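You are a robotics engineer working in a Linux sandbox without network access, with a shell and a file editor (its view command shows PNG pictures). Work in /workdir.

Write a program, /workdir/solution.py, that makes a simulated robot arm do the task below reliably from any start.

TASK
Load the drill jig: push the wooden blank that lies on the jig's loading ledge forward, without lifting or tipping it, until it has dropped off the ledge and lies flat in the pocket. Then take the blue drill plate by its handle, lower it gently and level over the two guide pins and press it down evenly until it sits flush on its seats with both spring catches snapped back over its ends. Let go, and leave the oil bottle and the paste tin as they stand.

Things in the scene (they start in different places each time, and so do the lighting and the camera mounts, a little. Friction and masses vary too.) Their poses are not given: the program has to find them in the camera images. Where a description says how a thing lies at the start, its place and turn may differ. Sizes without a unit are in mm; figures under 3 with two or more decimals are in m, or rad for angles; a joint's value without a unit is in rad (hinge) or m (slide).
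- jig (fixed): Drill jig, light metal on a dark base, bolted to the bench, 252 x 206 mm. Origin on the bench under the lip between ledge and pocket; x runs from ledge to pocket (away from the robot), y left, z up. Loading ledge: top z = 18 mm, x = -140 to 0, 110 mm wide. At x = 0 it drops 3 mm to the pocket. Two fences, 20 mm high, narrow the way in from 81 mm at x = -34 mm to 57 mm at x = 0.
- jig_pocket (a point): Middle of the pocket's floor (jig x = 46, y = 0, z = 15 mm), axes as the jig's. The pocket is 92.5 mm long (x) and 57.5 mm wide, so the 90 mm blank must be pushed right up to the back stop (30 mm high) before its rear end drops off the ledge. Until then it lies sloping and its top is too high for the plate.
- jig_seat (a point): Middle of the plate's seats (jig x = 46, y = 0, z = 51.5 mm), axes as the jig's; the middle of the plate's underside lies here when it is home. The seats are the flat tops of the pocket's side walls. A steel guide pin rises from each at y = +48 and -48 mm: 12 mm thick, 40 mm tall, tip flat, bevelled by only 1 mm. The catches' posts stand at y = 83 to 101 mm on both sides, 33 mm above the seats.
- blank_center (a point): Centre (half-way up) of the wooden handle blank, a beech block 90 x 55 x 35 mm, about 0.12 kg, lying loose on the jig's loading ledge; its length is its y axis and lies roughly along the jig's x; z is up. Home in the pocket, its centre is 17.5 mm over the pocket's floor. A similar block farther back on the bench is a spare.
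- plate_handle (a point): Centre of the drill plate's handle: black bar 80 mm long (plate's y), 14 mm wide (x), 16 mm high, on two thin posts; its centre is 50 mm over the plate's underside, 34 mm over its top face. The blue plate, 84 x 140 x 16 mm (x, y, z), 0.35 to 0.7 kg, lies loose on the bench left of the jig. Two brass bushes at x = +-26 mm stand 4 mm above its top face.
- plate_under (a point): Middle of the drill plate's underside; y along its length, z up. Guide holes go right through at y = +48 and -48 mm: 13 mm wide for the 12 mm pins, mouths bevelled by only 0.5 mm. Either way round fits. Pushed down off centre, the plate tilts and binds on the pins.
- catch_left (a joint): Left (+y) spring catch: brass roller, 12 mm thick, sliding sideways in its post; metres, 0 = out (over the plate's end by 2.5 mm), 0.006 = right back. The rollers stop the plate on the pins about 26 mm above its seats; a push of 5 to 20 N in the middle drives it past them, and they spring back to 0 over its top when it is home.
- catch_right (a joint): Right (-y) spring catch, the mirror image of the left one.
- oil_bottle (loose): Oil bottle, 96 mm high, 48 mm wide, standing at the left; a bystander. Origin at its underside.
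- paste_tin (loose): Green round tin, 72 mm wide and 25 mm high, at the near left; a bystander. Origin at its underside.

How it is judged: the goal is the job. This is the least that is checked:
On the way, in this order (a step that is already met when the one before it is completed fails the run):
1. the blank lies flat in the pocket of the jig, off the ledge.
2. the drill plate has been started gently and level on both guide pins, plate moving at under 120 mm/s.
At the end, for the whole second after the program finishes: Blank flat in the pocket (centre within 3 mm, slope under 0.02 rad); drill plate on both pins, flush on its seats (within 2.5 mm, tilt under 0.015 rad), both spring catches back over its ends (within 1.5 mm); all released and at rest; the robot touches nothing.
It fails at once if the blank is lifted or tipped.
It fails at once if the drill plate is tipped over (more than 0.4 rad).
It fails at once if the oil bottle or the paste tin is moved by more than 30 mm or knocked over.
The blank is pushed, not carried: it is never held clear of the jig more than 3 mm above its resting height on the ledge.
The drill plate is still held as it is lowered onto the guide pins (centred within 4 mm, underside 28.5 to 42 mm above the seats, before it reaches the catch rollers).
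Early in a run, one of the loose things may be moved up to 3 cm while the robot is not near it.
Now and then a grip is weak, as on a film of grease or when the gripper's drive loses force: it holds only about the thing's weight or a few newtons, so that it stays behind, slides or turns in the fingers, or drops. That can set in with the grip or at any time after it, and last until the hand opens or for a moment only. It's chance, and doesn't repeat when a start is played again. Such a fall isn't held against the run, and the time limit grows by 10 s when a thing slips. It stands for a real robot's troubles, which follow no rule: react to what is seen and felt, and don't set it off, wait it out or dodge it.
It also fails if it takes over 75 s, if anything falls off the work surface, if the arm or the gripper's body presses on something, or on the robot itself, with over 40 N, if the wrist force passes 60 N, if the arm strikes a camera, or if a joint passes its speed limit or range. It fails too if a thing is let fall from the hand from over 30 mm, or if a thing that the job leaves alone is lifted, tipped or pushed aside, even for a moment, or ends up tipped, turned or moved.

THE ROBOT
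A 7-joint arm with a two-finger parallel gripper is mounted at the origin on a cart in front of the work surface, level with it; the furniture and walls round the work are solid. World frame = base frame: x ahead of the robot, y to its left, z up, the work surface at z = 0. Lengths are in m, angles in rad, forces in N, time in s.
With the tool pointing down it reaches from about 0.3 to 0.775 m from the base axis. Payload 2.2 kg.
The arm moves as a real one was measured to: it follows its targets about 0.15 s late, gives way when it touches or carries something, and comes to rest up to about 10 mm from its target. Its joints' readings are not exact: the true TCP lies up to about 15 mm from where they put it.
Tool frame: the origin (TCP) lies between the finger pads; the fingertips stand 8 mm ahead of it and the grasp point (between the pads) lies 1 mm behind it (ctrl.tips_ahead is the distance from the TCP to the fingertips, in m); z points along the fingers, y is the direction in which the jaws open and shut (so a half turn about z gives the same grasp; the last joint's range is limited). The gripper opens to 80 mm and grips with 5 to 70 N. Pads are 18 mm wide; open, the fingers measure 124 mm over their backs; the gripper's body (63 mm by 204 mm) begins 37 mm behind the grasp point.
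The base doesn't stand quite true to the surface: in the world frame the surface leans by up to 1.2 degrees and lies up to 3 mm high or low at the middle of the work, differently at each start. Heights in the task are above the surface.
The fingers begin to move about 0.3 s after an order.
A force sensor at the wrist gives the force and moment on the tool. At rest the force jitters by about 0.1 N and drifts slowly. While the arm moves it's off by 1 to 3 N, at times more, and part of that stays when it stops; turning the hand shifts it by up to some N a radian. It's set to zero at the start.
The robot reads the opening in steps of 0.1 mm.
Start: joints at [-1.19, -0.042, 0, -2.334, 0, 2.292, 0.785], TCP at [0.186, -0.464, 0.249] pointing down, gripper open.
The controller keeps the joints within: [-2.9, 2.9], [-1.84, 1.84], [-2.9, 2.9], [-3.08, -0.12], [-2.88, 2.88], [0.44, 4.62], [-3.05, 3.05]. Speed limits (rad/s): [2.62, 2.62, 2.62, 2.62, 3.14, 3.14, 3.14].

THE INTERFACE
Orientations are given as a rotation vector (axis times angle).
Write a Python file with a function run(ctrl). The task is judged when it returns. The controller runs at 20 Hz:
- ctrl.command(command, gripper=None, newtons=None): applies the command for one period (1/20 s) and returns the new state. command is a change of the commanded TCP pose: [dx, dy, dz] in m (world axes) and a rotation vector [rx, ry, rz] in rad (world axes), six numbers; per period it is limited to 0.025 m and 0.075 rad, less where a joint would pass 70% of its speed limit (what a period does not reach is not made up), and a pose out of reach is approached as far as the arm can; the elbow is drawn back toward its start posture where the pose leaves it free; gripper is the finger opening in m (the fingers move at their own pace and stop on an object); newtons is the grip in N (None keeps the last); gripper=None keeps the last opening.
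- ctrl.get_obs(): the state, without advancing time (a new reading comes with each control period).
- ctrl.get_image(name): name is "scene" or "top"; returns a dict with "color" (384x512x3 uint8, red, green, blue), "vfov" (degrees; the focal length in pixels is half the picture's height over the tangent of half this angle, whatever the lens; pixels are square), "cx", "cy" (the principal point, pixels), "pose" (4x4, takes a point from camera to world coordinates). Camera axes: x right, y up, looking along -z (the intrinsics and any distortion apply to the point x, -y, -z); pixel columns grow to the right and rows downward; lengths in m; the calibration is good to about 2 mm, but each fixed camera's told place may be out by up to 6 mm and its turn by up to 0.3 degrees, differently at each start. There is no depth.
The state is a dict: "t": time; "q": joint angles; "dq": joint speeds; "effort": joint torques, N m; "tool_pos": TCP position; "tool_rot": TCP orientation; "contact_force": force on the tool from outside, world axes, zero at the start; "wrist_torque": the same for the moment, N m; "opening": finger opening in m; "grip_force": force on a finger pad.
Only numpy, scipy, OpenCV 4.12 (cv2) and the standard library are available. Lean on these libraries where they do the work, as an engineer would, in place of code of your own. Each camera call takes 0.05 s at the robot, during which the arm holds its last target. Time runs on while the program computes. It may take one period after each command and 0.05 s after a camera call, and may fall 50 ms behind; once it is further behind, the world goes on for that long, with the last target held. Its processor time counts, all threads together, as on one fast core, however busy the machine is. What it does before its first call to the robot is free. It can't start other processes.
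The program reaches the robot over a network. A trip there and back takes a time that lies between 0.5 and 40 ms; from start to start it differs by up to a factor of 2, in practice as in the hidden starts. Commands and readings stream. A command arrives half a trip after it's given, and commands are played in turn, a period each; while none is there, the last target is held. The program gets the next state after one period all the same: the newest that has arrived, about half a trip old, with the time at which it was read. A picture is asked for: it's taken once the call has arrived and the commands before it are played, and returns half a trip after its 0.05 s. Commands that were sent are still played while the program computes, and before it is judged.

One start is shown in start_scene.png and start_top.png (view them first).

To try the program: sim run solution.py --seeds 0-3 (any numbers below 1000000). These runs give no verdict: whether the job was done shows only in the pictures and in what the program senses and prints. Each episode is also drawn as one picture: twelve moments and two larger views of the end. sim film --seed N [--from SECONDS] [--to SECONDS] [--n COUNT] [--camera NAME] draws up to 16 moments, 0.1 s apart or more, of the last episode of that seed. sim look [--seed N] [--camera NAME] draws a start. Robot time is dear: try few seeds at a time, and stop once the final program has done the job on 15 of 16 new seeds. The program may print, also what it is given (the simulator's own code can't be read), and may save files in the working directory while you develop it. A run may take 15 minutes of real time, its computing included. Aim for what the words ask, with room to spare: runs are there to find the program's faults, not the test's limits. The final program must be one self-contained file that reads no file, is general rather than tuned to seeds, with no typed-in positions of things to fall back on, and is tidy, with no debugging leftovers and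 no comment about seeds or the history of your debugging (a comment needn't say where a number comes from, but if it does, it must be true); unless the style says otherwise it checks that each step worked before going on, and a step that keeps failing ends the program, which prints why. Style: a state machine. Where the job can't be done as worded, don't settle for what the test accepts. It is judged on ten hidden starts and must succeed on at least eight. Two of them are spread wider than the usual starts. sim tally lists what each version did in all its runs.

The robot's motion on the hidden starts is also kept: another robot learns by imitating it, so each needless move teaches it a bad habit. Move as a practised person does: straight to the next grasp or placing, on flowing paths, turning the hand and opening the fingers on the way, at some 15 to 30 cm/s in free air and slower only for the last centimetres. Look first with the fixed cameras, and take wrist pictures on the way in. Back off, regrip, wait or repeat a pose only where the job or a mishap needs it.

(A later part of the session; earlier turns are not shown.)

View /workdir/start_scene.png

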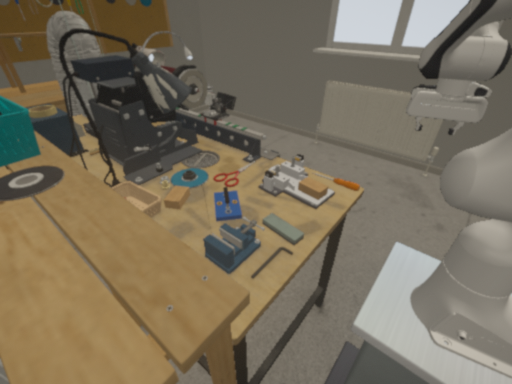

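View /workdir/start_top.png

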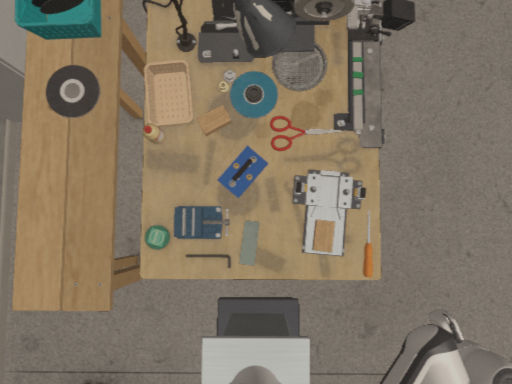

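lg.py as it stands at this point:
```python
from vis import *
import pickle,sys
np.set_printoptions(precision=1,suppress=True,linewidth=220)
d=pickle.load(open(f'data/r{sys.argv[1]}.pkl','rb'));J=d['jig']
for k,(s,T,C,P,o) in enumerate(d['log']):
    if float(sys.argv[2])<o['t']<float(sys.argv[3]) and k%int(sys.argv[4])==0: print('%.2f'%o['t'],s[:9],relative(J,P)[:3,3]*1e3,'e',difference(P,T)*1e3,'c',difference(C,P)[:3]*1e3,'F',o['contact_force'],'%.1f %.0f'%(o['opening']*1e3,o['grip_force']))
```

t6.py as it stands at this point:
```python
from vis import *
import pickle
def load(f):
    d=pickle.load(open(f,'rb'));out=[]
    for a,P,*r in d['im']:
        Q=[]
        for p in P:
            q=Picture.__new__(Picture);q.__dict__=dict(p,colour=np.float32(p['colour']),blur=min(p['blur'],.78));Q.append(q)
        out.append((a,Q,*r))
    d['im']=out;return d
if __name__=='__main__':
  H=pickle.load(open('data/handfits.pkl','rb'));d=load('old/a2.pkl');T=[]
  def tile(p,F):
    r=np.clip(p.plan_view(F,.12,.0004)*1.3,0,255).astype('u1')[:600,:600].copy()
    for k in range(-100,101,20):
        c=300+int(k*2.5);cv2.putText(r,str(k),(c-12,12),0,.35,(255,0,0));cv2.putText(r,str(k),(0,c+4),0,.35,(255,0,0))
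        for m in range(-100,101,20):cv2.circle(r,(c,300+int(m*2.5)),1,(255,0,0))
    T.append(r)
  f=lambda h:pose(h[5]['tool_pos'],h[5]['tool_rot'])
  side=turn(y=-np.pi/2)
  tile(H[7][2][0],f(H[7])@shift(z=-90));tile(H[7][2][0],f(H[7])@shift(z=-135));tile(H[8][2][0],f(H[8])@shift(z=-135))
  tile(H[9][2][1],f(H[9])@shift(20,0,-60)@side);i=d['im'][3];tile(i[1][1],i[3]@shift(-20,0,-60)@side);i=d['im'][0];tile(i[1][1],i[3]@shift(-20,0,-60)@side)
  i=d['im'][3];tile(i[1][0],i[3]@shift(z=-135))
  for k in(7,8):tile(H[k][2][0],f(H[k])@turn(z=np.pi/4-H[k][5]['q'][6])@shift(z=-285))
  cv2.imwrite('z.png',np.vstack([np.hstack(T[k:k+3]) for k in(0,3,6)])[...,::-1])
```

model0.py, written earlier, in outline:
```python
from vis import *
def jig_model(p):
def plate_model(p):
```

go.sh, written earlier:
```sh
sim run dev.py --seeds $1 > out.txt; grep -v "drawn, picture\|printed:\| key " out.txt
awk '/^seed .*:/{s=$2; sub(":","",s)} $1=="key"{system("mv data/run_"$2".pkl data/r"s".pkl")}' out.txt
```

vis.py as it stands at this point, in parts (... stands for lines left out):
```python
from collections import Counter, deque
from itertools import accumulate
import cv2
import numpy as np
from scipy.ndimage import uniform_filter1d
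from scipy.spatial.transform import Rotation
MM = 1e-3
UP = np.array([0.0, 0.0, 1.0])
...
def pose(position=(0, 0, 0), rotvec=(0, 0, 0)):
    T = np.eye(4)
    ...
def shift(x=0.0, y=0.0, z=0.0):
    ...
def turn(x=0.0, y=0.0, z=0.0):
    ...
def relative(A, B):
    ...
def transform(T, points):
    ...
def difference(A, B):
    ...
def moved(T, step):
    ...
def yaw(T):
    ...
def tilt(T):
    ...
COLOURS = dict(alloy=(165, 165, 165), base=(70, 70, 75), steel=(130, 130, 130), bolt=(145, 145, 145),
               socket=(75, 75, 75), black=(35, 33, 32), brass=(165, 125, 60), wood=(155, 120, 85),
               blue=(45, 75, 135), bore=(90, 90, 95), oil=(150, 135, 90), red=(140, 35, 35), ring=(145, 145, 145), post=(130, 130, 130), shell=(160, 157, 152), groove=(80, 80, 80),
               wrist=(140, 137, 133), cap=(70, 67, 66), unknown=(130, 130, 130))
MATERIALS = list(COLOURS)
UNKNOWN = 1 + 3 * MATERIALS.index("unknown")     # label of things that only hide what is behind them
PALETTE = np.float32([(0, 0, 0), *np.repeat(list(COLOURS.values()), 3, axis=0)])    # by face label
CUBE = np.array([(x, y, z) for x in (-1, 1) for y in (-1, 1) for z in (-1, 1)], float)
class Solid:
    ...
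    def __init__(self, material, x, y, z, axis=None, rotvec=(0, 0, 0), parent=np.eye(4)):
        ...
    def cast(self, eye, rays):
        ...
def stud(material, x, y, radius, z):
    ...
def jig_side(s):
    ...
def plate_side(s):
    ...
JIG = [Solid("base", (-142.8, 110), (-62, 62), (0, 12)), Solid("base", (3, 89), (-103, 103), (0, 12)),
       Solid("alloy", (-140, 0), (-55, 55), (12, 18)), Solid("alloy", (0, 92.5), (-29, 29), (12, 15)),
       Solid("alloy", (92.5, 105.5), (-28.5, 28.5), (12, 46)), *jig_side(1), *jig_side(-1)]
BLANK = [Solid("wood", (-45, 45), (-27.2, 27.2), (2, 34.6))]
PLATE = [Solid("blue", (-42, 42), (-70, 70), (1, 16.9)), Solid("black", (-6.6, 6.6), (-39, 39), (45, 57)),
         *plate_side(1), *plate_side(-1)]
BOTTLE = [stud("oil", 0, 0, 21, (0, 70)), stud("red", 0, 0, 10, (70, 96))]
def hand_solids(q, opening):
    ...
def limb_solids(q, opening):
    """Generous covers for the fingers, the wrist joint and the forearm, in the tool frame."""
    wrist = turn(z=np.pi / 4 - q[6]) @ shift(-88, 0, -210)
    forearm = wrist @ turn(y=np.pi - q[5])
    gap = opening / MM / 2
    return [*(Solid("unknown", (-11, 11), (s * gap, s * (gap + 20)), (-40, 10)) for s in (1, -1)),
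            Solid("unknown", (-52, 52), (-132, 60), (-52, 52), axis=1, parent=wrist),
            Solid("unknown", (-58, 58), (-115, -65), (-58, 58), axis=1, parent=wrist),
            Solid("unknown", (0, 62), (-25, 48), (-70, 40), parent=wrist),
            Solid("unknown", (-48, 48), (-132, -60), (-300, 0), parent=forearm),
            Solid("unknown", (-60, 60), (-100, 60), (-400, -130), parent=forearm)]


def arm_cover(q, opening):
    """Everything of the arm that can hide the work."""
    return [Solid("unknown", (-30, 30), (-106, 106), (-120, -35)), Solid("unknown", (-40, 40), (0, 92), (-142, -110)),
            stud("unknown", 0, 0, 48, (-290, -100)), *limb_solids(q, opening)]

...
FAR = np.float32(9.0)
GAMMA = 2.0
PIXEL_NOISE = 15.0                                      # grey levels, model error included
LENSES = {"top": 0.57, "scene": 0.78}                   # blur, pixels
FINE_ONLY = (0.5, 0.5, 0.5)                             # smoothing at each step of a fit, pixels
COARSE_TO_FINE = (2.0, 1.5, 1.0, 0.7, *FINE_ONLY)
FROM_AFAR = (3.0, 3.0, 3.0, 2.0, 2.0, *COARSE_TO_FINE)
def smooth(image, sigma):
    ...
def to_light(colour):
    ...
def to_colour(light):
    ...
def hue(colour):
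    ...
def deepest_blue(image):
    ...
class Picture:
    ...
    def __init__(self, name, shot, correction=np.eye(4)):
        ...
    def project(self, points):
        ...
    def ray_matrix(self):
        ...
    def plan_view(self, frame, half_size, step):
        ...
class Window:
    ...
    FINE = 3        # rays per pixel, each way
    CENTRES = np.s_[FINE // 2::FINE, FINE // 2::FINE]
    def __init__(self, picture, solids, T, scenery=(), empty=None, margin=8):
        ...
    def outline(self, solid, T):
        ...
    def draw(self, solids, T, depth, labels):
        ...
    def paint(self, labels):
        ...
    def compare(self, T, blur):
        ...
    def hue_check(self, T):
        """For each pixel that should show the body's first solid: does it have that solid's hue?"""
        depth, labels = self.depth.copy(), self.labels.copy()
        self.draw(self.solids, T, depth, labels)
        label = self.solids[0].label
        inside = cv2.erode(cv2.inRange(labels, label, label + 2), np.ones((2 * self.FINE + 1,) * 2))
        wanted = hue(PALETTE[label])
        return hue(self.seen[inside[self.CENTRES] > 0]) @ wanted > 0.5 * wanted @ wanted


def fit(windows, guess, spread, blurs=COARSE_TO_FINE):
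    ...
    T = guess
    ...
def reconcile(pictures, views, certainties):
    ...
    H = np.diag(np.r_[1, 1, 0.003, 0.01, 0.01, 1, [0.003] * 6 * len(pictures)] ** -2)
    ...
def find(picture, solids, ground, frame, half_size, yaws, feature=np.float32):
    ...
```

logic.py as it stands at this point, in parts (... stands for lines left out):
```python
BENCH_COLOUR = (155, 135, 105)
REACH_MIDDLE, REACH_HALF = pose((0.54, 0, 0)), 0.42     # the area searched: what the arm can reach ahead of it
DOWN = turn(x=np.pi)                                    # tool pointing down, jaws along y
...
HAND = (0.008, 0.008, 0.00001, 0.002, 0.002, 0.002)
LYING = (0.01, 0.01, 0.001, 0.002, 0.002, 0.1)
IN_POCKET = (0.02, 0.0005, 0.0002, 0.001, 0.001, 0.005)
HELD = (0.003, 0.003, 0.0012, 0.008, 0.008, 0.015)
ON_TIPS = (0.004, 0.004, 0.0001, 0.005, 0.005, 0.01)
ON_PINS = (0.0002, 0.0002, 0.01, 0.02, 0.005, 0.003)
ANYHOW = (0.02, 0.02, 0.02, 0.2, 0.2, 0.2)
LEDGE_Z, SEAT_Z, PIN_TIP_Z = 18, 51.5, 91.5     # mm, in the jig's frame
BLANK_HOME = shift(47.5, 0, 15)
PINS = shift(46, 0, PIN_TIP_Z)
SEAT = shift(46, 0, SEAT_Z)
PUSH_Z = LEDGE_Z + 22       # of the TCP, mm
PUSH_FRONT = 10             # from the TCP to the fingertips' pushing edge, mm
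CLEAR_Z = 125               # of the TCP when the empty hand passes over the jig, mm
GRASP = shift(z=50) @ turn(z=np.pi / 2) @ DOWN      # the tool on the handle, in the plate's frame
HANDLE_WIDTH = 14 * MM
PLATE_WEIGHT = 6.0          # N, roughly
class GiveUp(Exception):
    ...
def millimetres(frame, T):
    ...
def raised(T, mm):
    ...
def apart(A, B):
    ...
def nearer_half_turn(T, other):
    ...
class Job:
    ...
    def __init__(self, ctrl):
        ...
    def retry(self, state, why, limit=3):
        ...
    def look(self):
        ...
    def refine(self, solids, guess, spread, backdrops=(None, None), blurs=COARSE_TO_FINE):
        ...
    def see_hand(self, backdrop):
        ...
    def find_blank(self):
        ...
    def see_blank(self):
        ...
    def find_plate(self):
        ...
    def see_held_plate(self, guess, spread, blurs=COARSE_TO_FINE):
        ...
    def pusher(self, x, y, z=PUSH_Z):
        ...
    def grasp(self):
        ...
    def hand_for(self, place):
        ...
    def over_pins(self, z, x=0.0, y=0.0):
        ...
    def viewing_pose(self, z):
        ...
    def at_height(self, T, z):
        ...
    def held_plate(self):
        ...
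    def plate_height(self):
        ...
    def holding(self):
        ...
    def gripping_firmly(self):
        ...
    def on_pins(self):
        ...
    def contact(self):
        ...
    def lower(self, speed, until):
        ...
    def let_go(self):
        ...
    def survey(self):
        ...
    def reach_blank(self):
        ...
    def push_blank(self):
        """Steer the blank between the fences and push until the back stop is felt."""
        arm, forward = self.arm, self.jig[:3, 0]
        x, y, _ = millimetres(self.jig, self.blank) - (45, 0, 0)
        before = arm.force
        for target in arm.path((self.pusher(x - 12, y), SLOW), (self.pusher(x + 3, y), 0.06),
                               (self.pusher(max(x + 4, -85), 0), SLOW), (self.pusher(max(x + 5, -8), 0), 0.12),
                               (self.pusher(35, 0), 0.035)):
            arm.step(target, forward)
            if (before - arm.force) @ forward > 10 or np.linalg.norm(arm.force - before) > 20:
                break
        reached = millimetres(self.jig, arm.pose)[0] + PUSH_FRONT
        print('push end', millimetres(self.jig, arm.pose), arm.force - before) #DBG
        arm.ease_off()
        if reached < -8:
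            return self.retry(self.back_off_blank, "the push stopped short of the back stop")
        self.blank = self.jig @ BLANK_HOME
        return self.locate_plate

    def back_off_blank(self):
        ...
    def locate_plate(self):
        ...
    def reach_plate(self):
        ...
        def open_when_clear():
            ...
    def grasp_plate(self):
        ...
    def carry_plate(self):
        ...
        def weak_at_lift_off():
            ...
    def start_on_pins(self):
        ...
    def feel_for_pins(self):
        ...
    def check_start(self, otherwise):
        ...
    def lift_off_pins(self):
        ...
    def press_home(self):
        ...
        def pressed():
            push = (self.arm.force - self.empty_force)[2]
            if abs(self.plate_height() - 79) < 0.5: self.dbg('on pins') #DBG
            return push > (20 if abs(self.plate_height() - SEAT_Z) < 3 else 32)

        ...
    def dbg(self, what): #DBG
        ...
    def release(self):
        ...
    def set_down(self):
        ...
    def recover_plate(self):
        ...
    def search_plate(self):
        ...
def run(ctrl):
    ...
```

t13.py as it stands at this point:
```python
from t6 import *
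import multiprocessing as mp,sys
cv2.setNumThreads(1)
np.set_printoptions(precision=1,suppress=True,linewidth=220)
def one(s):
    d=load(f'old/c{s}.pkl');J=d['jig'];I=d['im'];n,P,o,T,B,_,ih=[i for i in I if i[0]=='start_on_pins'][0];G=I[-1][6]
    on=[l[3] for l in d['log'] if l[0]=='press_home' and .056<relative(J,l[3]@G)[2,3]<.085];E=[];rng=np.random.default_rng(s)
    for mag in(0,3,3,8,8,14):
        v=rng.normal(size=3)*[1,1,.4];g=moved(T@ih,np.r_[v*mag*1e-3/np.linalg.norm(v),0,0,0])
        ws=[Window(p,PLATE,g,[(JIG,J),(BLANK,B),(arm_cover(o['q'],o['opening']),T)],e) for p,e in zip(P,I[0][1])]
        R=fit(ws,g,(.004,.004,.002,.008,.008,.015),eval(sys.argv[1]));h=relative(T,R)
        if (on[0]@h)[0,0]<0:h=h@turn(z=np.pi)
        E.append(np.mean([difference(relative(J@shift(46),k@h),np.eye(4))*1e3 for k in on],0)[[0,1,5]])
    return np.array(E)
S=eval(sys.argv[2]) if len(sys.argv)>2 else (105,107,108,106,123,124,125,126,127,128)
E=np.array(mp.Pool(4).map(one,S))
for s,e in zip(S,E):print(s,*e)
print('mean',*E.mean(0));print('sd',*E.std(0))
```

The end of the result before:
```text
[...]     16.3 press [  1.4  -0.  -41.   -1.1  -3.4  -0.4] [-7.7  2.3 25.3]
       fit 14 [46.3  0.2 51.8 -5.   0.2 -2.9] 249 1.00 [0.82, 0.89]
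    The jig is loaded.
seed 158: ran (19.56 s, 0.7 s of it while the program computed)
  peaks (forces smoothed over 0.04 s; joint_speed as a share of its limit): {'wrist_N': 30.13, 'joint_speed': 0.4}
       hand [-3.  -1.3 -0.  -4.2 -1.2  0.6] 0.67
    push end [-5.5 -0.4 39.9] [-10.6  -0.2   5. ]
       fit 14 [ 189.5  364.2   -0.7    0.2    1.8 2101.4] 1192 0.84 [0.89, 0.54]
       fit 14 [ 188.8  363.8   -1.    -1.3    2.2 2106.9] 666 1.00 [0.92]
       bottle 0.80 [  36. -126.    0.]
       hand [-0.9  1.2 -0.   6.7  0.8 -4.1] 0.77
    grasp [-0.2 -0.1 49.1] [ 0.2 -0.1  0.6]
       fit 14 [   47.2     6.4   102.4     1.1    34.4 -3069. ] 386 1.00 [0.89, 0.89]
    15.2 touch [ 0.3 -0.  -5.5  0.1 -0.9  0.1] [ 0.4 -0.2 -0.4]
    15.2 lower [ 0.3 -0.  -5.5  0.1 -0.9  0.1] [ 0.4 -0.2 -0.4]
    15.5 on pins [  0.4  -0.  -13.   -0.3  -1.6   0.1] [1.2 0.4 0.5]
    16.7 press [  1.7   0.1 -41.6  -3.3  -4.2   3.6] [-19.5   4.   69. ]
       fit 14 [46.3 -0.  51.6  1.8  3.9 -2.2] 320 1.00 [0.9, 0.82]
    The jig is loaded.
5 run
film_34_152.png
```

```bash
cd /workdir; for i in 152 102 154 155 156 157 158; do cp data/r$i.pkl old/c$i.pkl; done; cp data/r128.pkl old/c1280.pkl; python3 lg.py 156 14.8 17.2 1 | cut -c1-42,80-; python3 lg.py 158 15.6 17 1| cut -c1-42,80-; cat > t14.py <<'E'
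from t6 import *
from model0 import show
np.set_printoptions(precision=2,suppress=True,linewidth=220);W=[]
for s in (152,154,155,125,126,127,102,128,105):
    d=load(f'old/c{s}.pkl');J=d['jig'];I=d['im'];k=[k for k,i in enumerate(I) if i[0]=='start_on_pins'][0];n,P,o,T,B,_,ih=I[k]
    ws=[Window(p,PLATE,T@ih,[(JIG,J),(BLANK,B),(arm_cover(o['q'],o['opening']),T)],e) for p,e in zip(P,I[0][1])];R=fit(ws,T@ih,[.003]*3+[.01]*3)
    for w in ws:
        D,l=w.depth.copy(),w.labels.copy();w.draw(PLATE,R,D,l);L=PLATE[0].label;m=cv2.erode(cv2.inRange(l,L,L+2),np.ones((7,7)))[w.CENTRES]>0;u=hue(PALETTE[L])
        if m.any():print(s,np.percentile(hue(w.seen[m])@u/(u@u),[2,10,50]),np.median(w.seen[m],0))
    W+=ws
show(W[:6])
E
python3 t14.py
```

View /workdir/z.png

```text
14.85 press_hom [ 48.3  -5.6 133.5] e [ 0.0.9 -0.3] F [-1.4  0.   2.2] 13.4 70
14.90 press_hom [ 48.4  -5.5 133.3] e [ 0.1.  -2.3] F [-2.   1.   3.7] 13.4 70
14.95 press_hom [ 48.5  -5.2 132.9] e [ 0.1.3 -4.1] F [-2.2  1.6  4.2] 13.4 70
15.00 press_hom [ 48.5  -4.7 132.1] e [ 0.1.7 -5.5] F [-2.   2.3  4.9] 13.4 70
15.05 press_hom [ 48.6  -4.  131. ] e [ 0.2.2 -6.7] F [-2.   1.4  5. ] 13.4 70
15.10 press_hom [ 48.7  -3.9 129.4] e [ 0.2.2 -7.3] F [-1.1  0.1  1.9] 13.4 70
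15.15 press_hom [ 48.6  -4.4 126.4] e [ 0.1.8 -6.6] F [-0.6 -0.2 -1.1] 13.4 70
15.20 press_hom [ 48.2  -4.7 122. ] e [-0.1.7 -4.5] F [ 0.1 -0.6 -1.4] 13.4 70
15.25 press_hom [ 47.8  -4.9 117.2] e [-0.1.7 -1.9] F [ 1.3 -0.1 -1.8] 13.4 70
15.30 press_hom [ 47.8  -4.7 112.7] e [-0.1.9  0.2] F [ 2.7  1.  -3.3] 13.4 70
15.35 press_hom [ 47.7  -4.1 108.5] e [-0.2.7  2.1] F [ 2.4 -2.5 -2.2] 13.4 70
15.40 press_hom [ 49.3  -4.9 107.8] e [ 1.1.9  0.6] F [-0.9  0.2  2.1] 13.4 70
15.45 press_hom [ 49.3  -5.1 107.6] e [ 0.1.8 -1.6] F [-2.7  0.8  4.3] 13.4 70
15.50 press_hom [ 49.2  -5.1 107.6] e [ 0.1.8 -3.7] F [-3.5  1.5  6.4] 13.4 70
15.55 press_hom [ 49.2  -5.1 107.6] e [ 0.1.8 -5.9] F [-4.5  1.6  8.5] 13.4 70
15.60 press_hom [ 49.2  -5.1 107.5] e [ 0.1.8 -8.1] F [-5.1  1.9 10.8] 13.4 70
15.65 press_hom [ 49.2  -5.1 107.5] e [ 0. -1.8 -10.3] F [-5.8  2.3 12.8] 13.4 70
15.70 press_hom [ 49.2  -5.1 107.4] e [ 0. -1.8 -12.5] F [-6.7  2.9 15.2] 13.4 70
15.75 press_hom [ 49.1  -5.1 107.4] e [ 0. -1.7 -14.7] F [-6.9  3.  17.2] 13.4 70
15.80 press_hom [ 49.1  -5.1 107.3] e [ 0. -1.7 -16.9] F [-7.3  2.9 19.3] 13.4 70
15.85 press_hom [ 49.1  -5.1 107.3] e [ 0. -1.6 -19.1] F [-7.2  3.  21.4] 13.4 70
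15.90 press_hom [ 49.   -5.1 107.2] e [ 0. -1.6 -21.3] F [-7.6  3.  23.4] 13.4 70
15.95 press_hom [ 49.   -5.1 107.1] e [ 1. -1.5 -23.5] F [-7.8  3.2 25.2] 13.4 70
16.00 press_hom [ 49.   -5.1 107.1] e [ 1. -1.5 -25.7] F [-8.1  3.3 27.4] 13.4 70
16.05 press_hom [ 48.9  -5.  107.1] e [ 1. -1.4 -27.9] F [-8.4  3.4 29.3] 13.4 70
16.10 press_hom [ 48.9  -5.1 107. ] e [ 1. -1.3 -30.1] F [-8.7  3.7 31.6] 13.4 70
16.15 press_hom [ 48.8  -5.  106.9] e [ 1. -1.2 -32.3] F [-9.3  3.9 34.2] 13.4 70
16.20 press_hom [ 48.8  -5.  106.9] e [-0.0.2 -8.2] F [-10.3   4.7  37.7] 13.4 70
16.25 release [ 48.8  -5.  107. ] e [ 0.  2  5. ] F [-8.7  3.6 33. ] 13.4 70
16.30 release [ 49.1  -5.1 107.4] e [ 0.2 3  4.6] F [-4.   2.1 15.1] 13.4 70
16.35 release [ 49.2  -5.1 107.5] e [ 0.3 4  4.2] F [-2.3  1.4  8. ] 13.4 70
16.40 release [ 49.2  -5.1 107.5] e [ 0.3 4  4. ] F [-2.2  1.5  8.1] 13.4 70
16.45 release [ 49.2  -5.1 107.5] e [ 0.3 4  3.8] F [-2.2  1.4  8. ] 13.4 70
16.50 release [ 49.2  -5.1 107.5] e [ 0.3 4  3.5] F [-2.3  1.4  8. ] 13.4 70
16.55 release [ 49.1  -5.2 107.4] e [ 0.2 5  3.4] F [-0.9  0.3  0.4] 15.1 0
16.60 release [ 48.7  -5.1 106.6] e [-0.2 4  4. ] F [ 0.3 -0.   0.9] 18.8 0
16.65 release [ 48.3  -5.1 105.7] e [-0.5 4  5. ] F [-0.4  0.4  0.2] 23.5 0
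16.70 release [ 48.   -5.  104.9] e [-0.8    8.6] F [-0.2 -0.1  0.5] 28.3 0
16.75 release [ 47.8  -4.9 104.3] e [-1.  8 12.8] F [-0.4  0.1  0.1] 33.3 0
16.80 release [ 47.6  -4.9 104.2] e [-1.2 1 16.5] F [-0.3  0.1  0.5] 38.2 0
16.85 release [ 47.6  -4.9 104.3] e [ -1.2.1  3.3 20.7] F [-0.1 -0.2  0. ] 42.4 0
16.90 release [ 47.6  -4.9 104.7] e [ -1.2.4  3.4 25.5] F [-0.5  0.  -0. ] 44.1 0
16.95 release [ 47.7  -5.  106.2] e [ -1.2.6  3.5 29.4] F [-0.5  0.1 -0.7] 44.7 0
17.00 release [ 47.8  -5.2 109.2] e [ -1. .6  3.7 31.8] F [0.1 1.  0.3] 44.9 0
17.05 release [ 48.1  -5.4 113.6] e [ -0.8.7  3.9 32.7] F [ 0.2 -0.1 -0.2] 45.0 0
17.10 release [ 48.5  -5.7 119.3] e [ -0.5.9  4.1 32.2] F [ 0.  -0.  -0.5] 45.0 0
17.15 release [ 48.7  -6.  125.8] e [ -0.3.   4.4 31. ] F [ 1.9  0.1 -0.4] 45.0 0
15.64 press_hom [ 44.7  -4.4 125.5] e [ 0.1.8  1.1] F [-0.2 -0.5  0.6] 13.6 70
15.69 press_hom [ 44.9  -4.7 125. ] e [ 0.1.7 -0.6] F [ 0.2 -1.   1.3] 13.6 70
15.74 press_hom [ 44.9  -5.2 124.2] e [ 0.1.6 -2.1] F [ 0.2 -1.4  0.6] 13.6 70
15.79 press_hom [ 44.9  -5.8 122.8] e [ 0.1.5 -2.9] F [ 0.1 -1.9  1.4] 13.6 70
15.84 press_hom [ 44.9  -6.5 121. ] e [ 0.1.5 -3.4] F [-0.  -2.1  1.4] 13.6 70
15.89 press_hom [ 45.   -7.3 119.3] e [ 0.1.2 -3.9] F [-0.6 -0.3  3.6] 13.6 70
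15.94 press_hom [ 44.9  -7.1 117.6] e [ 0.1.5 -4.4] F [0.1 0.6 0.8] 13.6 70
15.99 press_hom [ 44.8  -6.6 114.8] e [ 0.1.9 -4. ] F [ 1.7 -0.8 -1.4] 13.6 70
16.04 press_hom [ 44.6  -6.5 111.2] e [-0.2.  -2.6] F [ 1.6 -2.1 -3. ] 13.6 70
16.09 press_hom [ 44.6  -6.7 107.1] e [-0.1.9 -0.8] F [ 1.5 -2.5 -4.4] 13.6 70
16.14 press_hom [ 45.1  -6.4 103.8] e [ 0.2.2  0.3] F [-4.   0.5  8.5] 13.6 70
16.19 press_hom [ 45.5  -6.1 103.4] e [ 0.2.4 -1.6] F [-4.3  1.2  6.3] 13.6 70
16.24 press_hom [ 45.5  -6.2 103.4] e [ 0.2.2 -3.9] F [-4.9  1.5  8.4] 13.6 70
16.29 press_hom [ 45.4  -6.1 103.4] e [ 1.2.1 -6.1] F [-5.   1.5  8.4] 13.6 70
16.34 press_hom [ 45.4  -6.1 103.4] e [ 1.2.  -8.3] F [-4.8  1.7 10.3] 13.6 70
16.39 press_hom [ 45.4  -6.1 103.3] e [ 1. -1.9 -10.5] F [-5.   1.8 12.4] 13.6 70
16.44 press_hom [ 45.3  -6.1 103.3] e [ 1. -1.9 -12.7] F [-5.3  1.8 14.6] 13.6 70
16.49 press_hom [ 45.3  -6.1 103.1] e [ 1. -1.8 -14.8] F [-5.2  3.  15.8] 13.6 70
16.54 press_hom [ 45.3  -6.  102.9] e [ 1. -1.8 -16.8] F [-5.2  3.1 17.5] 13.6 70
16.59 press_hom [ 45.3  -5.7 102.5] e [ 1. -2.  -18.6] F [-5.2  4.1 18.3] 13.6 70
16.64 press_hom [ 45.4  -5.  101.5] e [ 1. -2.4 -19.9] F [-4.1  5.  16.8] 13.6 70
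16.69 press_hom [45.5 -3.8 99.6] e [ 1.4  .4 -20.3] F [-19.7   4.1  64.1] 13.6 70
16.74 press_hom [45.6 -3.6 99.6] e [ 0.1    3.6] F [-9.2  4.5 28.7] 13.6 70
16.79 release [45.6 -3.6 99.7] e [ 0.2  0.] F [-5.9  3.6 21.4] 13.6 70
16.84 release [ 45.8  -3.6 100. ] e [ 0.3 6.2] F [-2.8  1.5  8.3] 13.6 70
16.89 release [ 45.8  -3.6 100. ] e [ 0.3 6. ] F [-2.3  1.1  6.8] 13.6 70
16.94 release [ 45.8  -3.6 100. ] e [ 0.3 5.9] F [-2.4  1.   6.6] 13.6 70
16.99 release [ 45.8  -3.6 100. ] e [ 0.3 5.8] F [-2.2  1.1  6.6] 13.6 70
152 [1.03 1.09 1.13] [ 32.  65. 118.]
152 [0.33 0.44 0.76] [ 55.   87.  132.5]
154 [0.42 0.51 0.7 ] [ 54.  78. 118.]
155 [0.94 1.03 1.08] [ 37.  76. 132.]
155 [0.88 1.03 1.24] [ 27.  77. 137.]
125 [0.69 0.71 0.73] [ 65.  90. 141.]
125 [0.47 0.56 0.92] [ 47.  85. 141.]
126 [0.95 1.02 1.09] [ 32.  67. 116.]
126 [0.41 0.56 0.82] [ 44.  78. 119.]
127 [0.73 0.76 0.8 ] [ 53.   79.5 126.5]
127 [0.46 0.59 0.84] [ 48.  79. 125.]
102 [0.67 0.69 0.74] [ 63.  91. 139.]
102 [0.85 0.99 1.09] [ 35.  80. 133.]
128 [0.89 0.9  0.92] [ 51.  93. 148.]
128 [0.76 0.94 1.04] [ 40.   88.  141.5]
105 [0.94 1.02 1.08] [ 35.  69. 123.]
105 [0.48 0.61 0.92] [ 46.  83. 139.]
```

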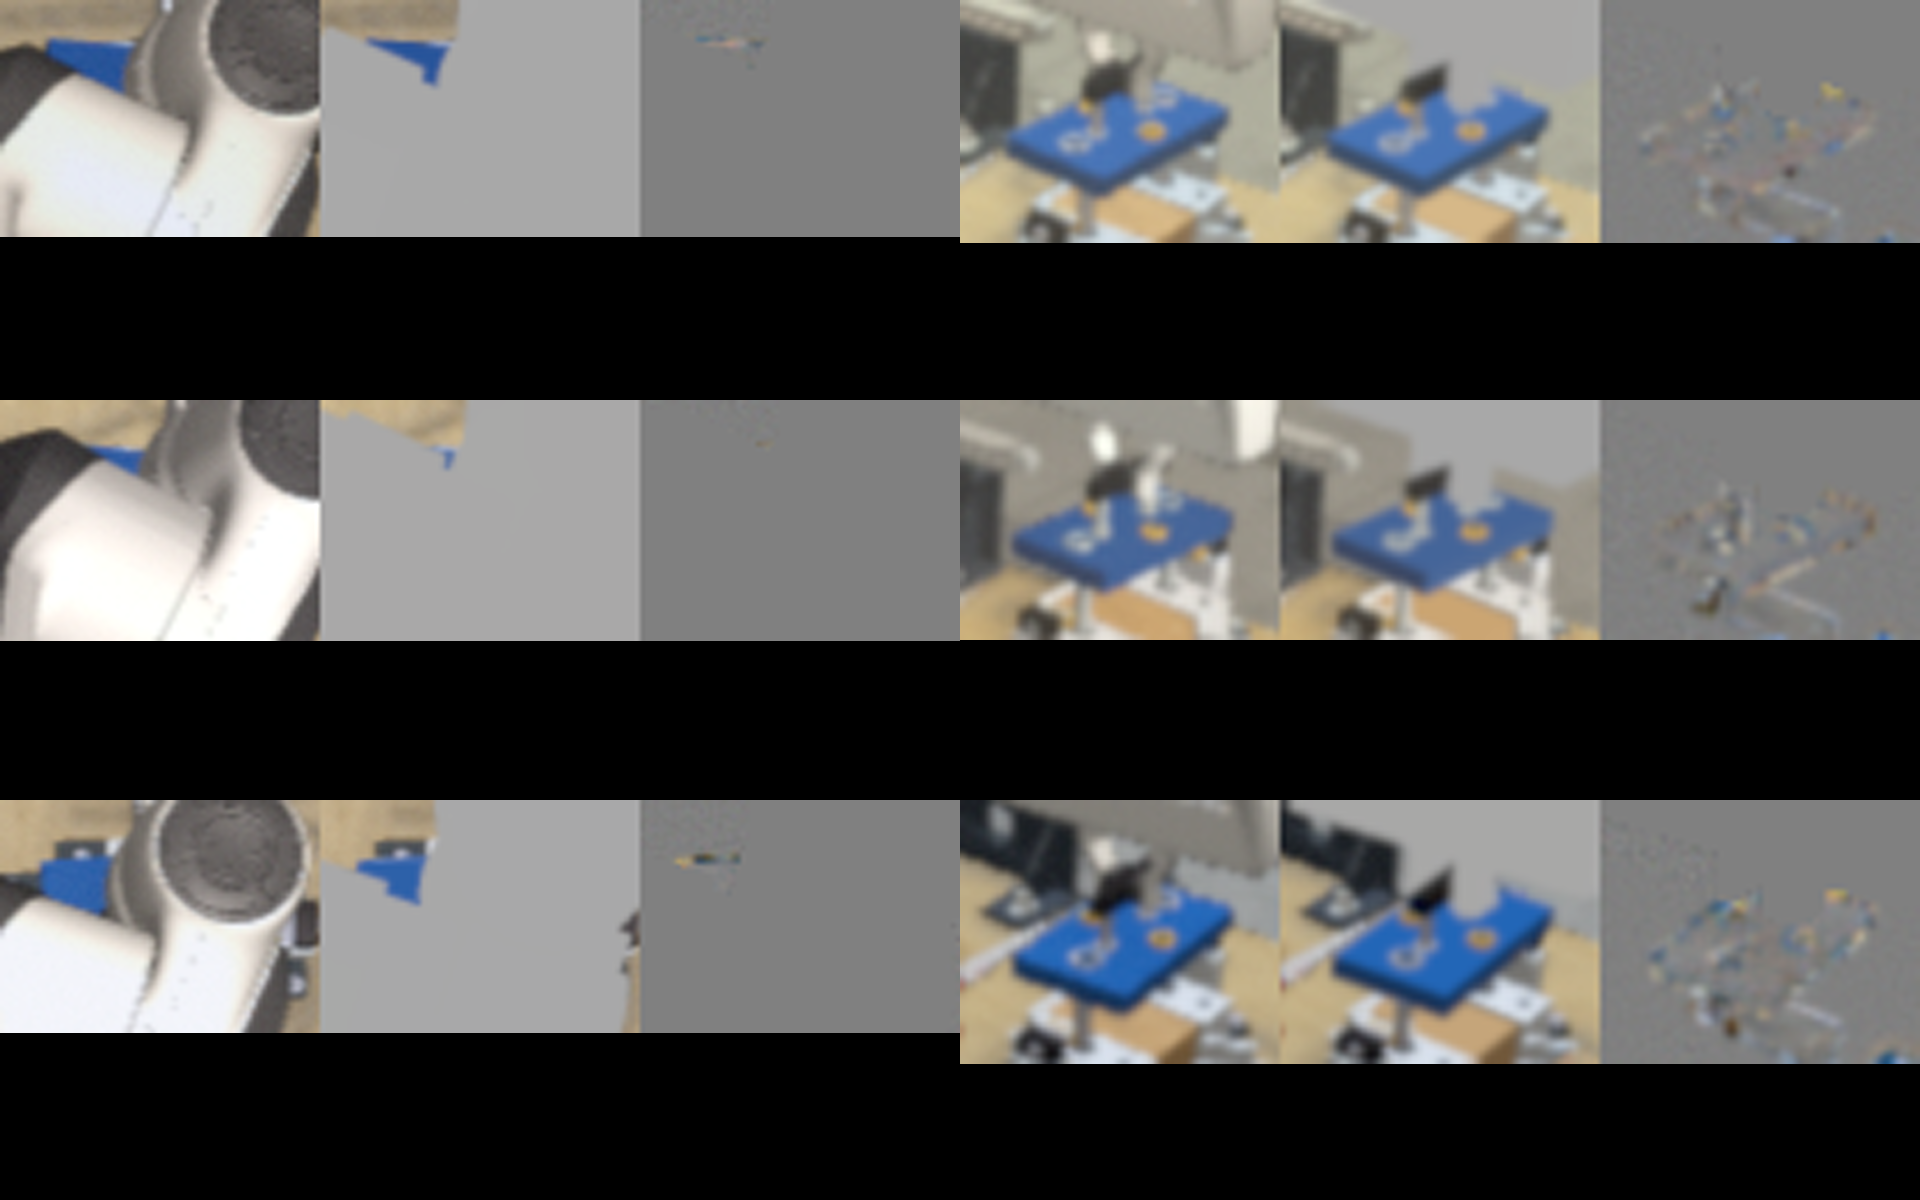

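```bash
cd /workdir; export OMP_NUM_THREADS=1 OPENBLAS_NUM_THREADS=1; sed -i 's/> 0.5 \* wanted @ wanted/> 0.3 * wanted @ wanted/' vis.py; sed -i 's/< 3 else 32)/< 3 else 27)/' logic.py
sed -i 's/(.004,.004,.002,/(.003,.003,.0012,/; s/(0,3,3,8,8,14)/(0,3,3)/' t13.py; S="(107,108,127,128,1280,102,154,155,157,158,124)"; python3 t13.py COARSE_TO_FINE $S; cp vis.py vis_bak.py
sed -i 's/(-52, 52), (-132, 60), (-52, 52)/(-47, 47), (-130, 60), (-47, 47)/; s/(-58, 58), (-115, -65), (-58, 58)/(-53, 53), (-108, -70), (-53, 53)/; s/stud("unknown", 0, 0, 48/stud("unknown", 0, 0, 46/' vis.py; python3 t13.py COARSE_TO_FINE $S; python3 t13.py COARSE_TO_FINE+FINE_ONLY $S;  python3 t14.py >/dev/null
```

View /workdir/z.png

```text
107 [-0.3 -2.   2.3] [-0.1 -2.3  2.1] [-0.5 -1.5  2.2]
108 [ 0.3 -0.2 -0.6] [-0.6  1.2  0.2] [-0.2  0.5 -0.2]
127 [ 1.  -0.1  2.2] [ 1.  -0.2  1.6] [ 1.4 -0.8  1.7]
128 [-1.7  2.5 -1.6] [-1.7  2.6 -1.5] [-1.7  2.6 -1.1]
1280 [-0.3  1.   3.9] [-0.3  1.   4.5] [-0.4  1.2  2.4]
102 [0.3 0.7 2.9] [0.2 0.8 2.6] [0.4 0.8 2.5]
154 [-0.2 -1.6 -7.7] [-0.4 -1.3 -7.9] [ 0.1 -2.  -7.4]
155 [0.3 1.9 4.7] [0.3 2.  5.8] [0.2 2.2 5.9]
157 [0.6 0.  0.8] [ 0.8 -0.1  2.7] [0.5 0.1 0.3]
158 [ 0.8 -1.4 -0.5] [ 0.8 -1.4 -1.1] [ 1.  -1.8 -1.1]
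124 [-0.   1.2  6.4] [-0.2  1.6  5.8] [-0.1  1.4  6.1]
mean [0.1 0.2 1.2] [-0.   0.4  1.4] [0.1 0.2 1. ]
sd [0.7 1.4 3.6] [0.7 1.5 3.7] [0.8 1.5 3.5]
107 [ 0.1 -2.8  1.1] [ 0.2 -3.1  1. ] [-0.  -2.6  1.1]
108 [-0.8  1.4  1.7] [-1.2  2.1  0.8] [-0.9  1.6  1. ]
127 [0.6 0.6 2.7] [0.7 0.4 1.4] [0.8 0.2 2.4]
128 [-1.1  1.4 -2.2] [-1.2  1.6 -3.3] [-1.   1.4 -2.9]
1280 [-0.4  0.9  2.7] [-0.3  0.8  3.2] [-0.4  1.   1.2]
102 [0.4 0.7 3.6] [0.3 0.7 3.5] [0.4 0.8 3.7]
154 [-0.2 -1.6 -7.4] [-0.3 -1.5 -7.3] [-0.2 -1.7 -8.2]
155 [0.5 1.3 4. ] [0.5 1.4 4.8] [0.4 1.6 4.1]
157 [0.6 0.  0.5] [ 0.7 -0.   2.2] [ 0.5  0.2 -0.2]
158 [ 0.7 -1.  -0.7] [ 0.7 -1.1 -1.3] [ 0.7 -1.2 -0.8]
124 [0.4 0.4 5. ] [0.3 0.6 4.7] [0.4 0.5 5. ]
mean [0.1 0.1 1. ] [0.  0.2 0.9] [0.1 0.1 0.6]
sd [0.6 1.3 3.3] [0.7 1.5 3.5] [0.6 1.3 3.5]
107 [-0.1 -2.3  2.9] [-0.  -2.5  2.6] [-0.1 -2.2  3.2]
108 [-1.   1.8  3.2] [-1.4  2.4  2.8] [-1.2  2.   2.8]
127 [0.6 0.7 2.9] [0.5 0.7 1.9] [0.7 0.4 2.9]
128 [-1.1  1.4 -1.5] [-1.1  1.6 -1.9] [-1.   1.3 -1.6]
1280 [-0.3  0.9  2.8] [-0.3  0.9  3.3] [-0.4  1.   2.5]
102 [0.3 0.8 3.5] [0.3 0.8 3.2] [0.4 0.8 3.7]
154 [-0.2 -1.6 -6.3] [-0.2 -1.6 -4.9] [-0.2 -1.7 -7.3]
155 [0.5 1.4 4.2] [0.6 1.4 5.1] [0.4 1.6 4.1]
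157 [0.6 0.  0.5] [0.7 0.  1.4] [ 0.4  0.2 -0.8]
158 [ 0.6 -1.  -0.8] [ 0.7 -1.1 -1. ] [ 0.7 -1.  -0.5]
124 [0.3 0.6 6.8] [0.2 0.8 6.4] [0.3 0.6 6.6]
mean [0.  0.2 1.7] [-0.   0.3  1.7] [-0.   0.3  1.4]
sd [0.6 1.3 3.4] [0.7 1.4 3.1] [0.6 1.3 3.6]
```

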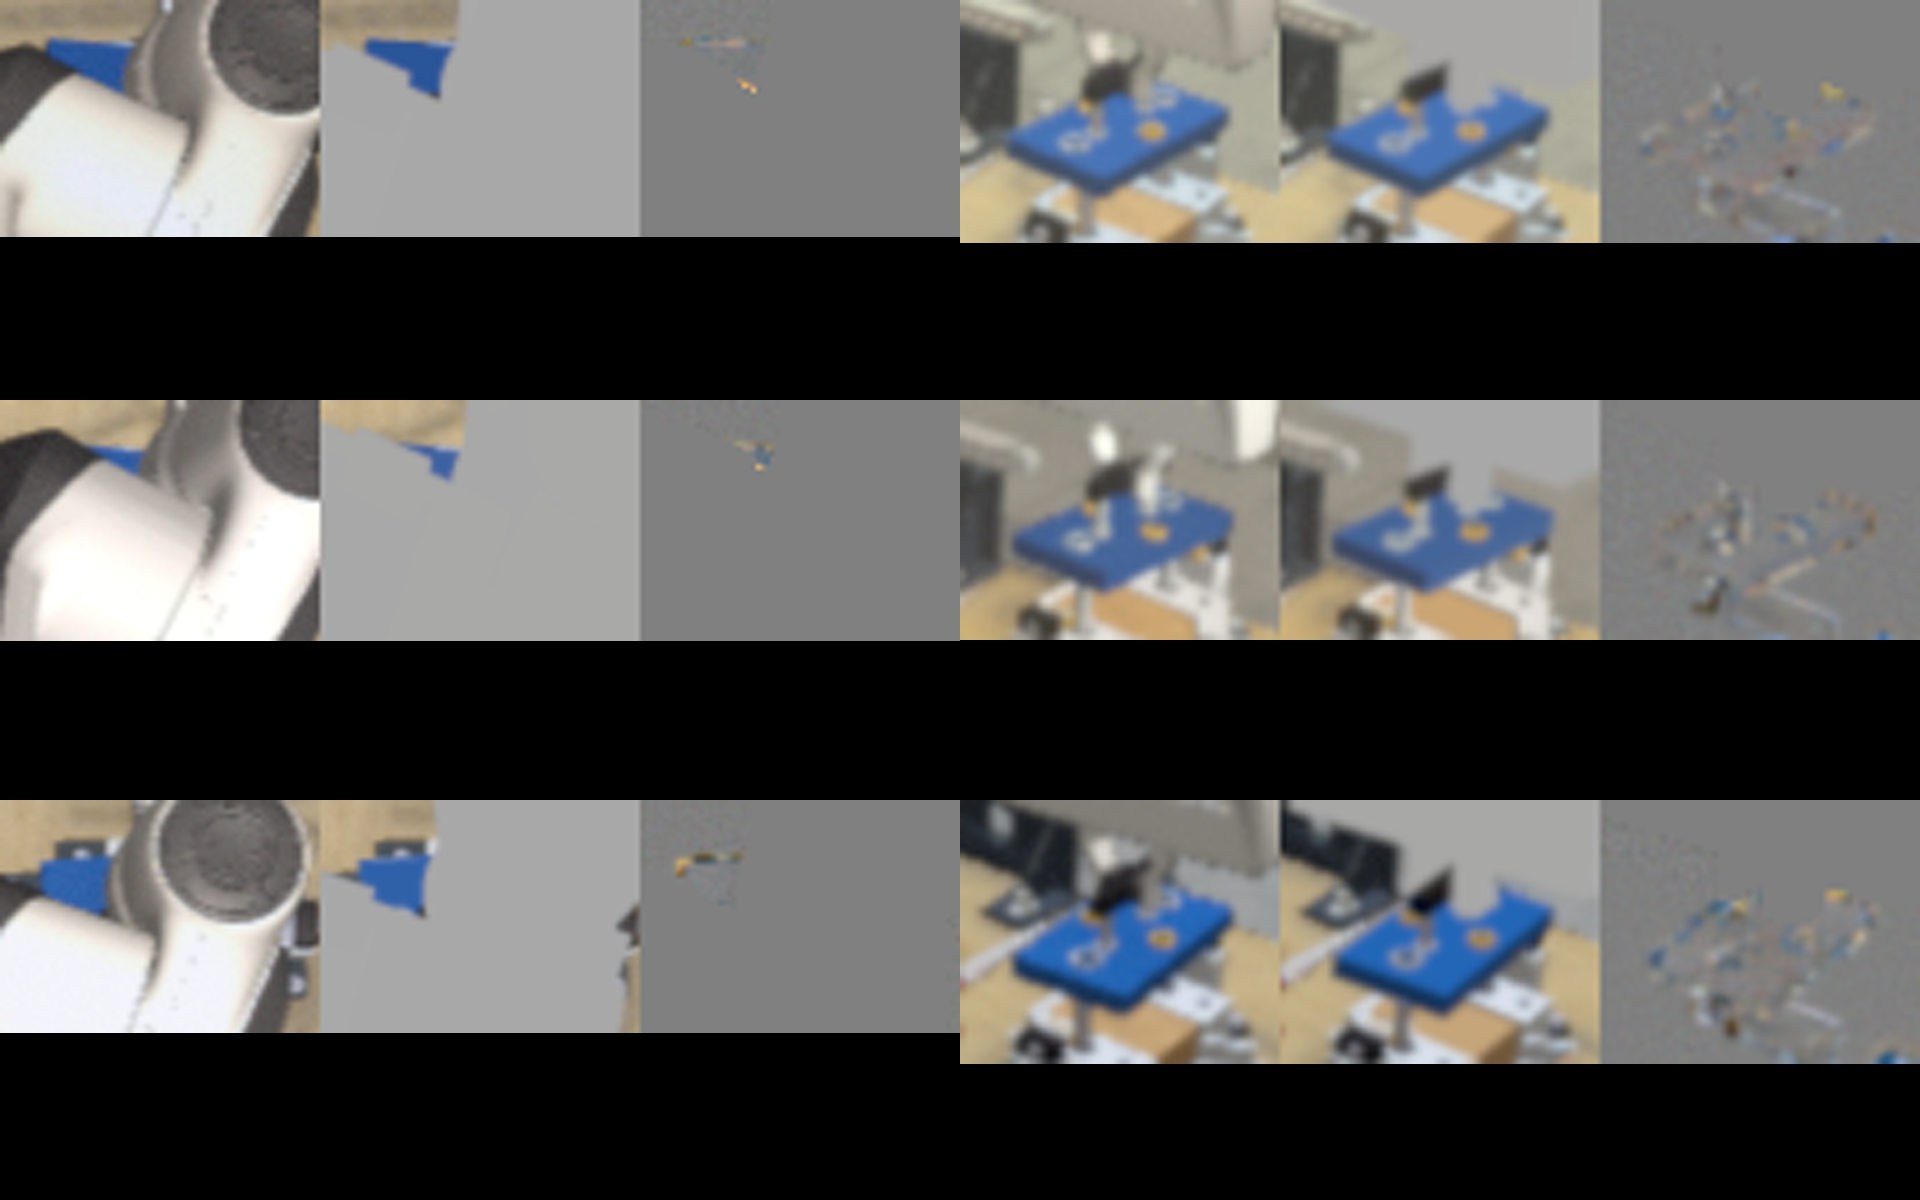

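```bash
cd /workdir; sed -i 's/(-47, 47), (-130, 60), (-47, 47)/(-49, 49), (-130, 60), (-49, 49)/' vis.py; cat > inject.py <<'E'

_init=Job.__init__;_step=Arm.step;_J=[];_n=[0]
def _i(self,c):_init(self,c);_J[:]=[self];_n[0]=0
def _s(self,*a,**k):
    j=_J[0];keep=self.jaws
    if j.in_hand is not None and (_n[0] or eval(WHEN)) and _n[0]<4:_n[0]+=1;self.jaws=dict(gripper=.024,newtons=70)
    _step(self,*a,**k);self.jaws=keep
Job.__init__=_i;Arm.step=_s
E
t(){ (cat vis.py arm.py logic.py inject.py logwrap.py; echo "WHEN='$2'") > dev.py; [ -n "$3" ] && sed -i "$3" dev.py; bash go.sh $1 | grep -v "jig 0\|blank score\| hand \["; }
t 152 False 's/if (before - arm.force) @ forward > 10 or/if (sum(self.failures.values())<2 and millimetres(self.jig,arm.pose)[0]>(-60,-14)[sum(self.failures.values())]) or (before - arm.force) @ forward > 10 or/'
t 130 "apart(self.pose,j.jig@PINS)<290"; t 131 "apart(self.pose,j.jig@PINS)<25"; ls -t pics | head -3
```

```text
seed 152: ran (23.15 s, 0.79 s of it while the program computed)
  peaks (forces smoothed over 0.04 s; joint_speed as a share of its limit): {'wrist_N': 33.12, 'joint_speed': 0.31}
       fit 1 [-86.2   3.7  17.7   0.2   0.2 -29.1] 619 1.00 [0.86, 0.93]
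    push end [-54.2  -0.7  39.9] [-0.4  1.  -0.2]
    4.8 s: the push stopped short of the back stop; next: back_off_blank
       fit 1 [ 14.7   0.3  18.5   1.    0.9 -44.1] 680 1.00 [0.84, 0.87]
       fit 1 [ 15.   -0.   16.4   0.5   0.2 -58.6] 508 1.00 [0.86, 0.93]
    push end [-12.8  -0.3  39.5] [0.3 0.6 0.2]
       fit 14 [110.2 434.7   0.7   3.3   1.8 800.4] 1214 0.75 [0.89, 0.44]
       fit 14 [110.1 434.5   0.8  -0.   -1.1 799.9] 661 1.00 [0.89]
       bottle 0.77 [132.  -9.   0.]
       fit 1 [47.  -0.7 14.8  0.2 -0.3 -9.8] 595 1.00 [0.85, 0.91]
    grasp [-0.4  0.7 49. ] [-0.1  0.2 -0.8]
       fit 14 [ 49.3   7.6 102.9  14.3   1.8 -71.8] 305 1.00 [0.91, 0.93]
    18.1 touch [ 0.6  1.  -0.3  5.  -2.3 -3.3] [-0.4 -0.7  1.7]
    18.6 lower [-0.1 -0.2 -7.  -2.3  1.   7.5] [-1.2 -1.6  0.5]
    18.7 on pins [  0.   -0.3 -12.2   1.3  -0.1   6.1] [-1.   2.1  3.8]
    20.2 press [  0.6   0.2 -45.2   0.6  -3.8  -0.3] [-7.9  2.4 36.2]
       fit 14 [46.3  0.1 52.  -0.1  3.4 -0.9] 213 1.00 [0.8, 0.88]
    The jig is loaded.
1 run
seed 130: ran (28.03 s, 1.41 s of it while the program computed)
  peaks (forces smoothed over 0.04 s; joint_speed as a share of its limit): {'wrist_N': 22.92, 'joint_speed': 0.41}
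       fit 1 [-84.9  -0.2  17.7  -0.4   0.1   3.5] 617 1.00 [0.85, 0.94]
    push end [-6.3 -1.5 39.6] [-11.1  -0.    3. ]
       fit 14 [  97.6  371.6   -1.2    0.1    0.4 2474.3] 1079 1.00 [0.89, 0.92]
       bottle 0.35 [-150.  117.    0.]
       fit 1 [47.3  2.6 14.8 -0.3 -0.1 -0.7] 507 1.00 [0.8, 0.89]
    grasp [ 0.2 -0.6 48.6] [ 0.2 -0.6 -1.1]
    11.9 s: the plate slipped out of the fingers; next: recover_plate
       fit 14 [  82.7  343.8  -14.1    1.2    0.3 2503.1] 864 0.00 [0.17, 0.16]
       fit 14 [  72.7  327.2   -1.9    3.8    1.7 2707.8] 366 0.00 [0.19]
       fit 14 [  77.4  181.7   -0.3   -2.3    3.5 2828.1] 957 1.00 [0.87, 0.9]
       fit 14 [  77.3  181.6   -0.3   -1.3    5.5 2827.7] 957 1.00 [0.87, 0.9]
       fit 14 [  77.4  181.6   -0.4   -2.     7.5 2827.7] 961 1.00 [0.87, 0.9]
       fit 14 [  77.4  181.6   -0.4   -3.1    6.2 2828.2] 902 1.00 [0.87, 0.89]
       fit 14 [  76.8  181.3    2.     8.2   37.3 2825.5] 819 1.00 [0.87, 0.67]
    grasp [ 0.1 -0.8 50.3] [-1.4  0.4  0.6]
       fit 14 [  47.1    3.   102.6   -2.9   -9.7 3063.5] 270 1.00 [0.89, 0.92]
    21.6 touch [ 0.9  0.7  0.2  2.5 -2.3  0.2] [0.  0.3 1.8]
    21.9 lower [ 0.9  0.2 -0.4 -0.3 -2.9  2.4] [-0.7  1.4  7.4]
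       fit 14 [   47.9    -0.8    91.5     4.7    -5.5 -3137.6] 260 1.00 [0.9, 0.92]
    23.3 felt 25 [-0.7 -0.9 -1.2 -2.   0.8  2.3] [ 2.1  0.7 -1.2]
    25.1 press [  0.9  -0.1 -40.4  -1.5  -5.9  -0.7] [-4.9  2.2 25.7]
       fit 14 [46.  -0.1 51.7 -3.5  0.8 -2.4] 168 1.00 [0.69, 0.91]
    The jig is loaded.
1 run
seed 131: ran (28.75 s, 1.75 s of it while the program computed)
  peaks (forces smoothed over 0.04 s; joint_speed as a share of its limit): {'wrist_N': 19.75, 'joint_speed': 0.4}
       fit 1 [-90.3   6.1  17.8  -0.1   0.   18.7] 510 1.00 [0.87, 0.91]
    push end [-5.2 -1.3 39.6] [-10.4   0.5   3. ]
       fit 14 [ 53.  439.6   1.5   1.    0.3 506.6] 1204 0.77 [0.9, 0.39]
       fit 14 [ 53.1 439.7   0.4  -0.5  -1.1 505.8] 643 1.00 [0.9]
       bottle 0.76 [141.  39.  -0.]
       fit 1 [47.3  2.  15.  -0.4  0.1  2.9] 558 1.00 [0.8, 0.86]
    grasp [-0.1  0.7 48.8] [-1.   0.   0.8]
       fit 14 [ 44.8   3.3 103.5  19.8  -6.7  26.7] 274 0.28 [0.51, 0.21]
       fit 14 [ 43.8   4.2 106.1   0.7  -5.3  12.9] 25 0.72 [0.5]
       fit 14 [ 55.8 -27.8  44.3 117.4 -40.1 136.7] 139 0.87 [0.64, 0.35]
       fit 14 [ 38.5  -5.3 105.3   6.8   2.8  -1.8] 13 0.92 [0.79]
    13.7 s: the plate has shifted in the fingers; next: set_down
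       fit 14 [ 71.4 426.5 -12.5   0.9   3.  475.1] 1142 0.00 [0.2, 0.17]
       fit 14 [ 66.3 442.2  -2.   -0.4   1.  279.5] 665 0.00 [0.19]
       fit 14 [ 53.3 -10.9  -0.7 -87.4   3.   11.5] 6 1.00 [0.43, 0.07]
       fit 14 [45.8  1.3 58.5 14.8  0.3  0.2] 743 1.00 [0.88]
       fit 14 [46.8 -0.  51.5 -1.9 -4.1 -0.6] 928 1.00 [0.88, 0.83]
       fit 14 [46.8 -0.  51.6 -2.  -3.4 -0.8] 927 1.00 [0.88, 0.83]
       fit 14 [46.8 -0.  51.6 -2.3 -3.2 -0.6] 927 1.00 [0.88, 0.83]
       fit 14 [46.8 -0.  51.5 -3.  -3.7 -0.8] 927 1.00 [0.88, 0.83]
    grasp [ 0.1 -3.  49.6] [-0.7 -0.3 -1. ]
       fit 14 [ 48.1   2.  102.1   5.7   0.   -5. ] 325 0.99 [0.84, 0.89]
    22.9 touch [-0.2 -0.4  0.4  1.   1.2 -3.9] [-0.9  0.5  2.2]
    23.2 lower [ 0.3 -0.5  0.2  0.1 -2.  -2.7] [-1.7  0.6  7.6]
       fit 14 [47.1 -1.1 91.5 -2.   0.1  2.4] 325 1.00 [0.92, 0.9]
    24.6 felt 24 [-0.7  0.9 -1.3  1.3  2.8  4. ] [-0.2 -0.4 -0.7]
    25.2 on pins [ -0.9   0.4 -12.4   0.5  -4.    1.5] [0.7 1.1 0.1]
    25.8 press [ -0.    0.6 -39.9  -0.8  -6.3   1.2] [-21.4   7.6  69.4]
       fit 14 [46.1 -0.1 52.1 -5.7 -6.2 -2.3] 245 0.99 [0.83, 0.84]
    The jig is loaded.
1 run
film_44_131.png
film_43_130.png
film_42_152.png
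```

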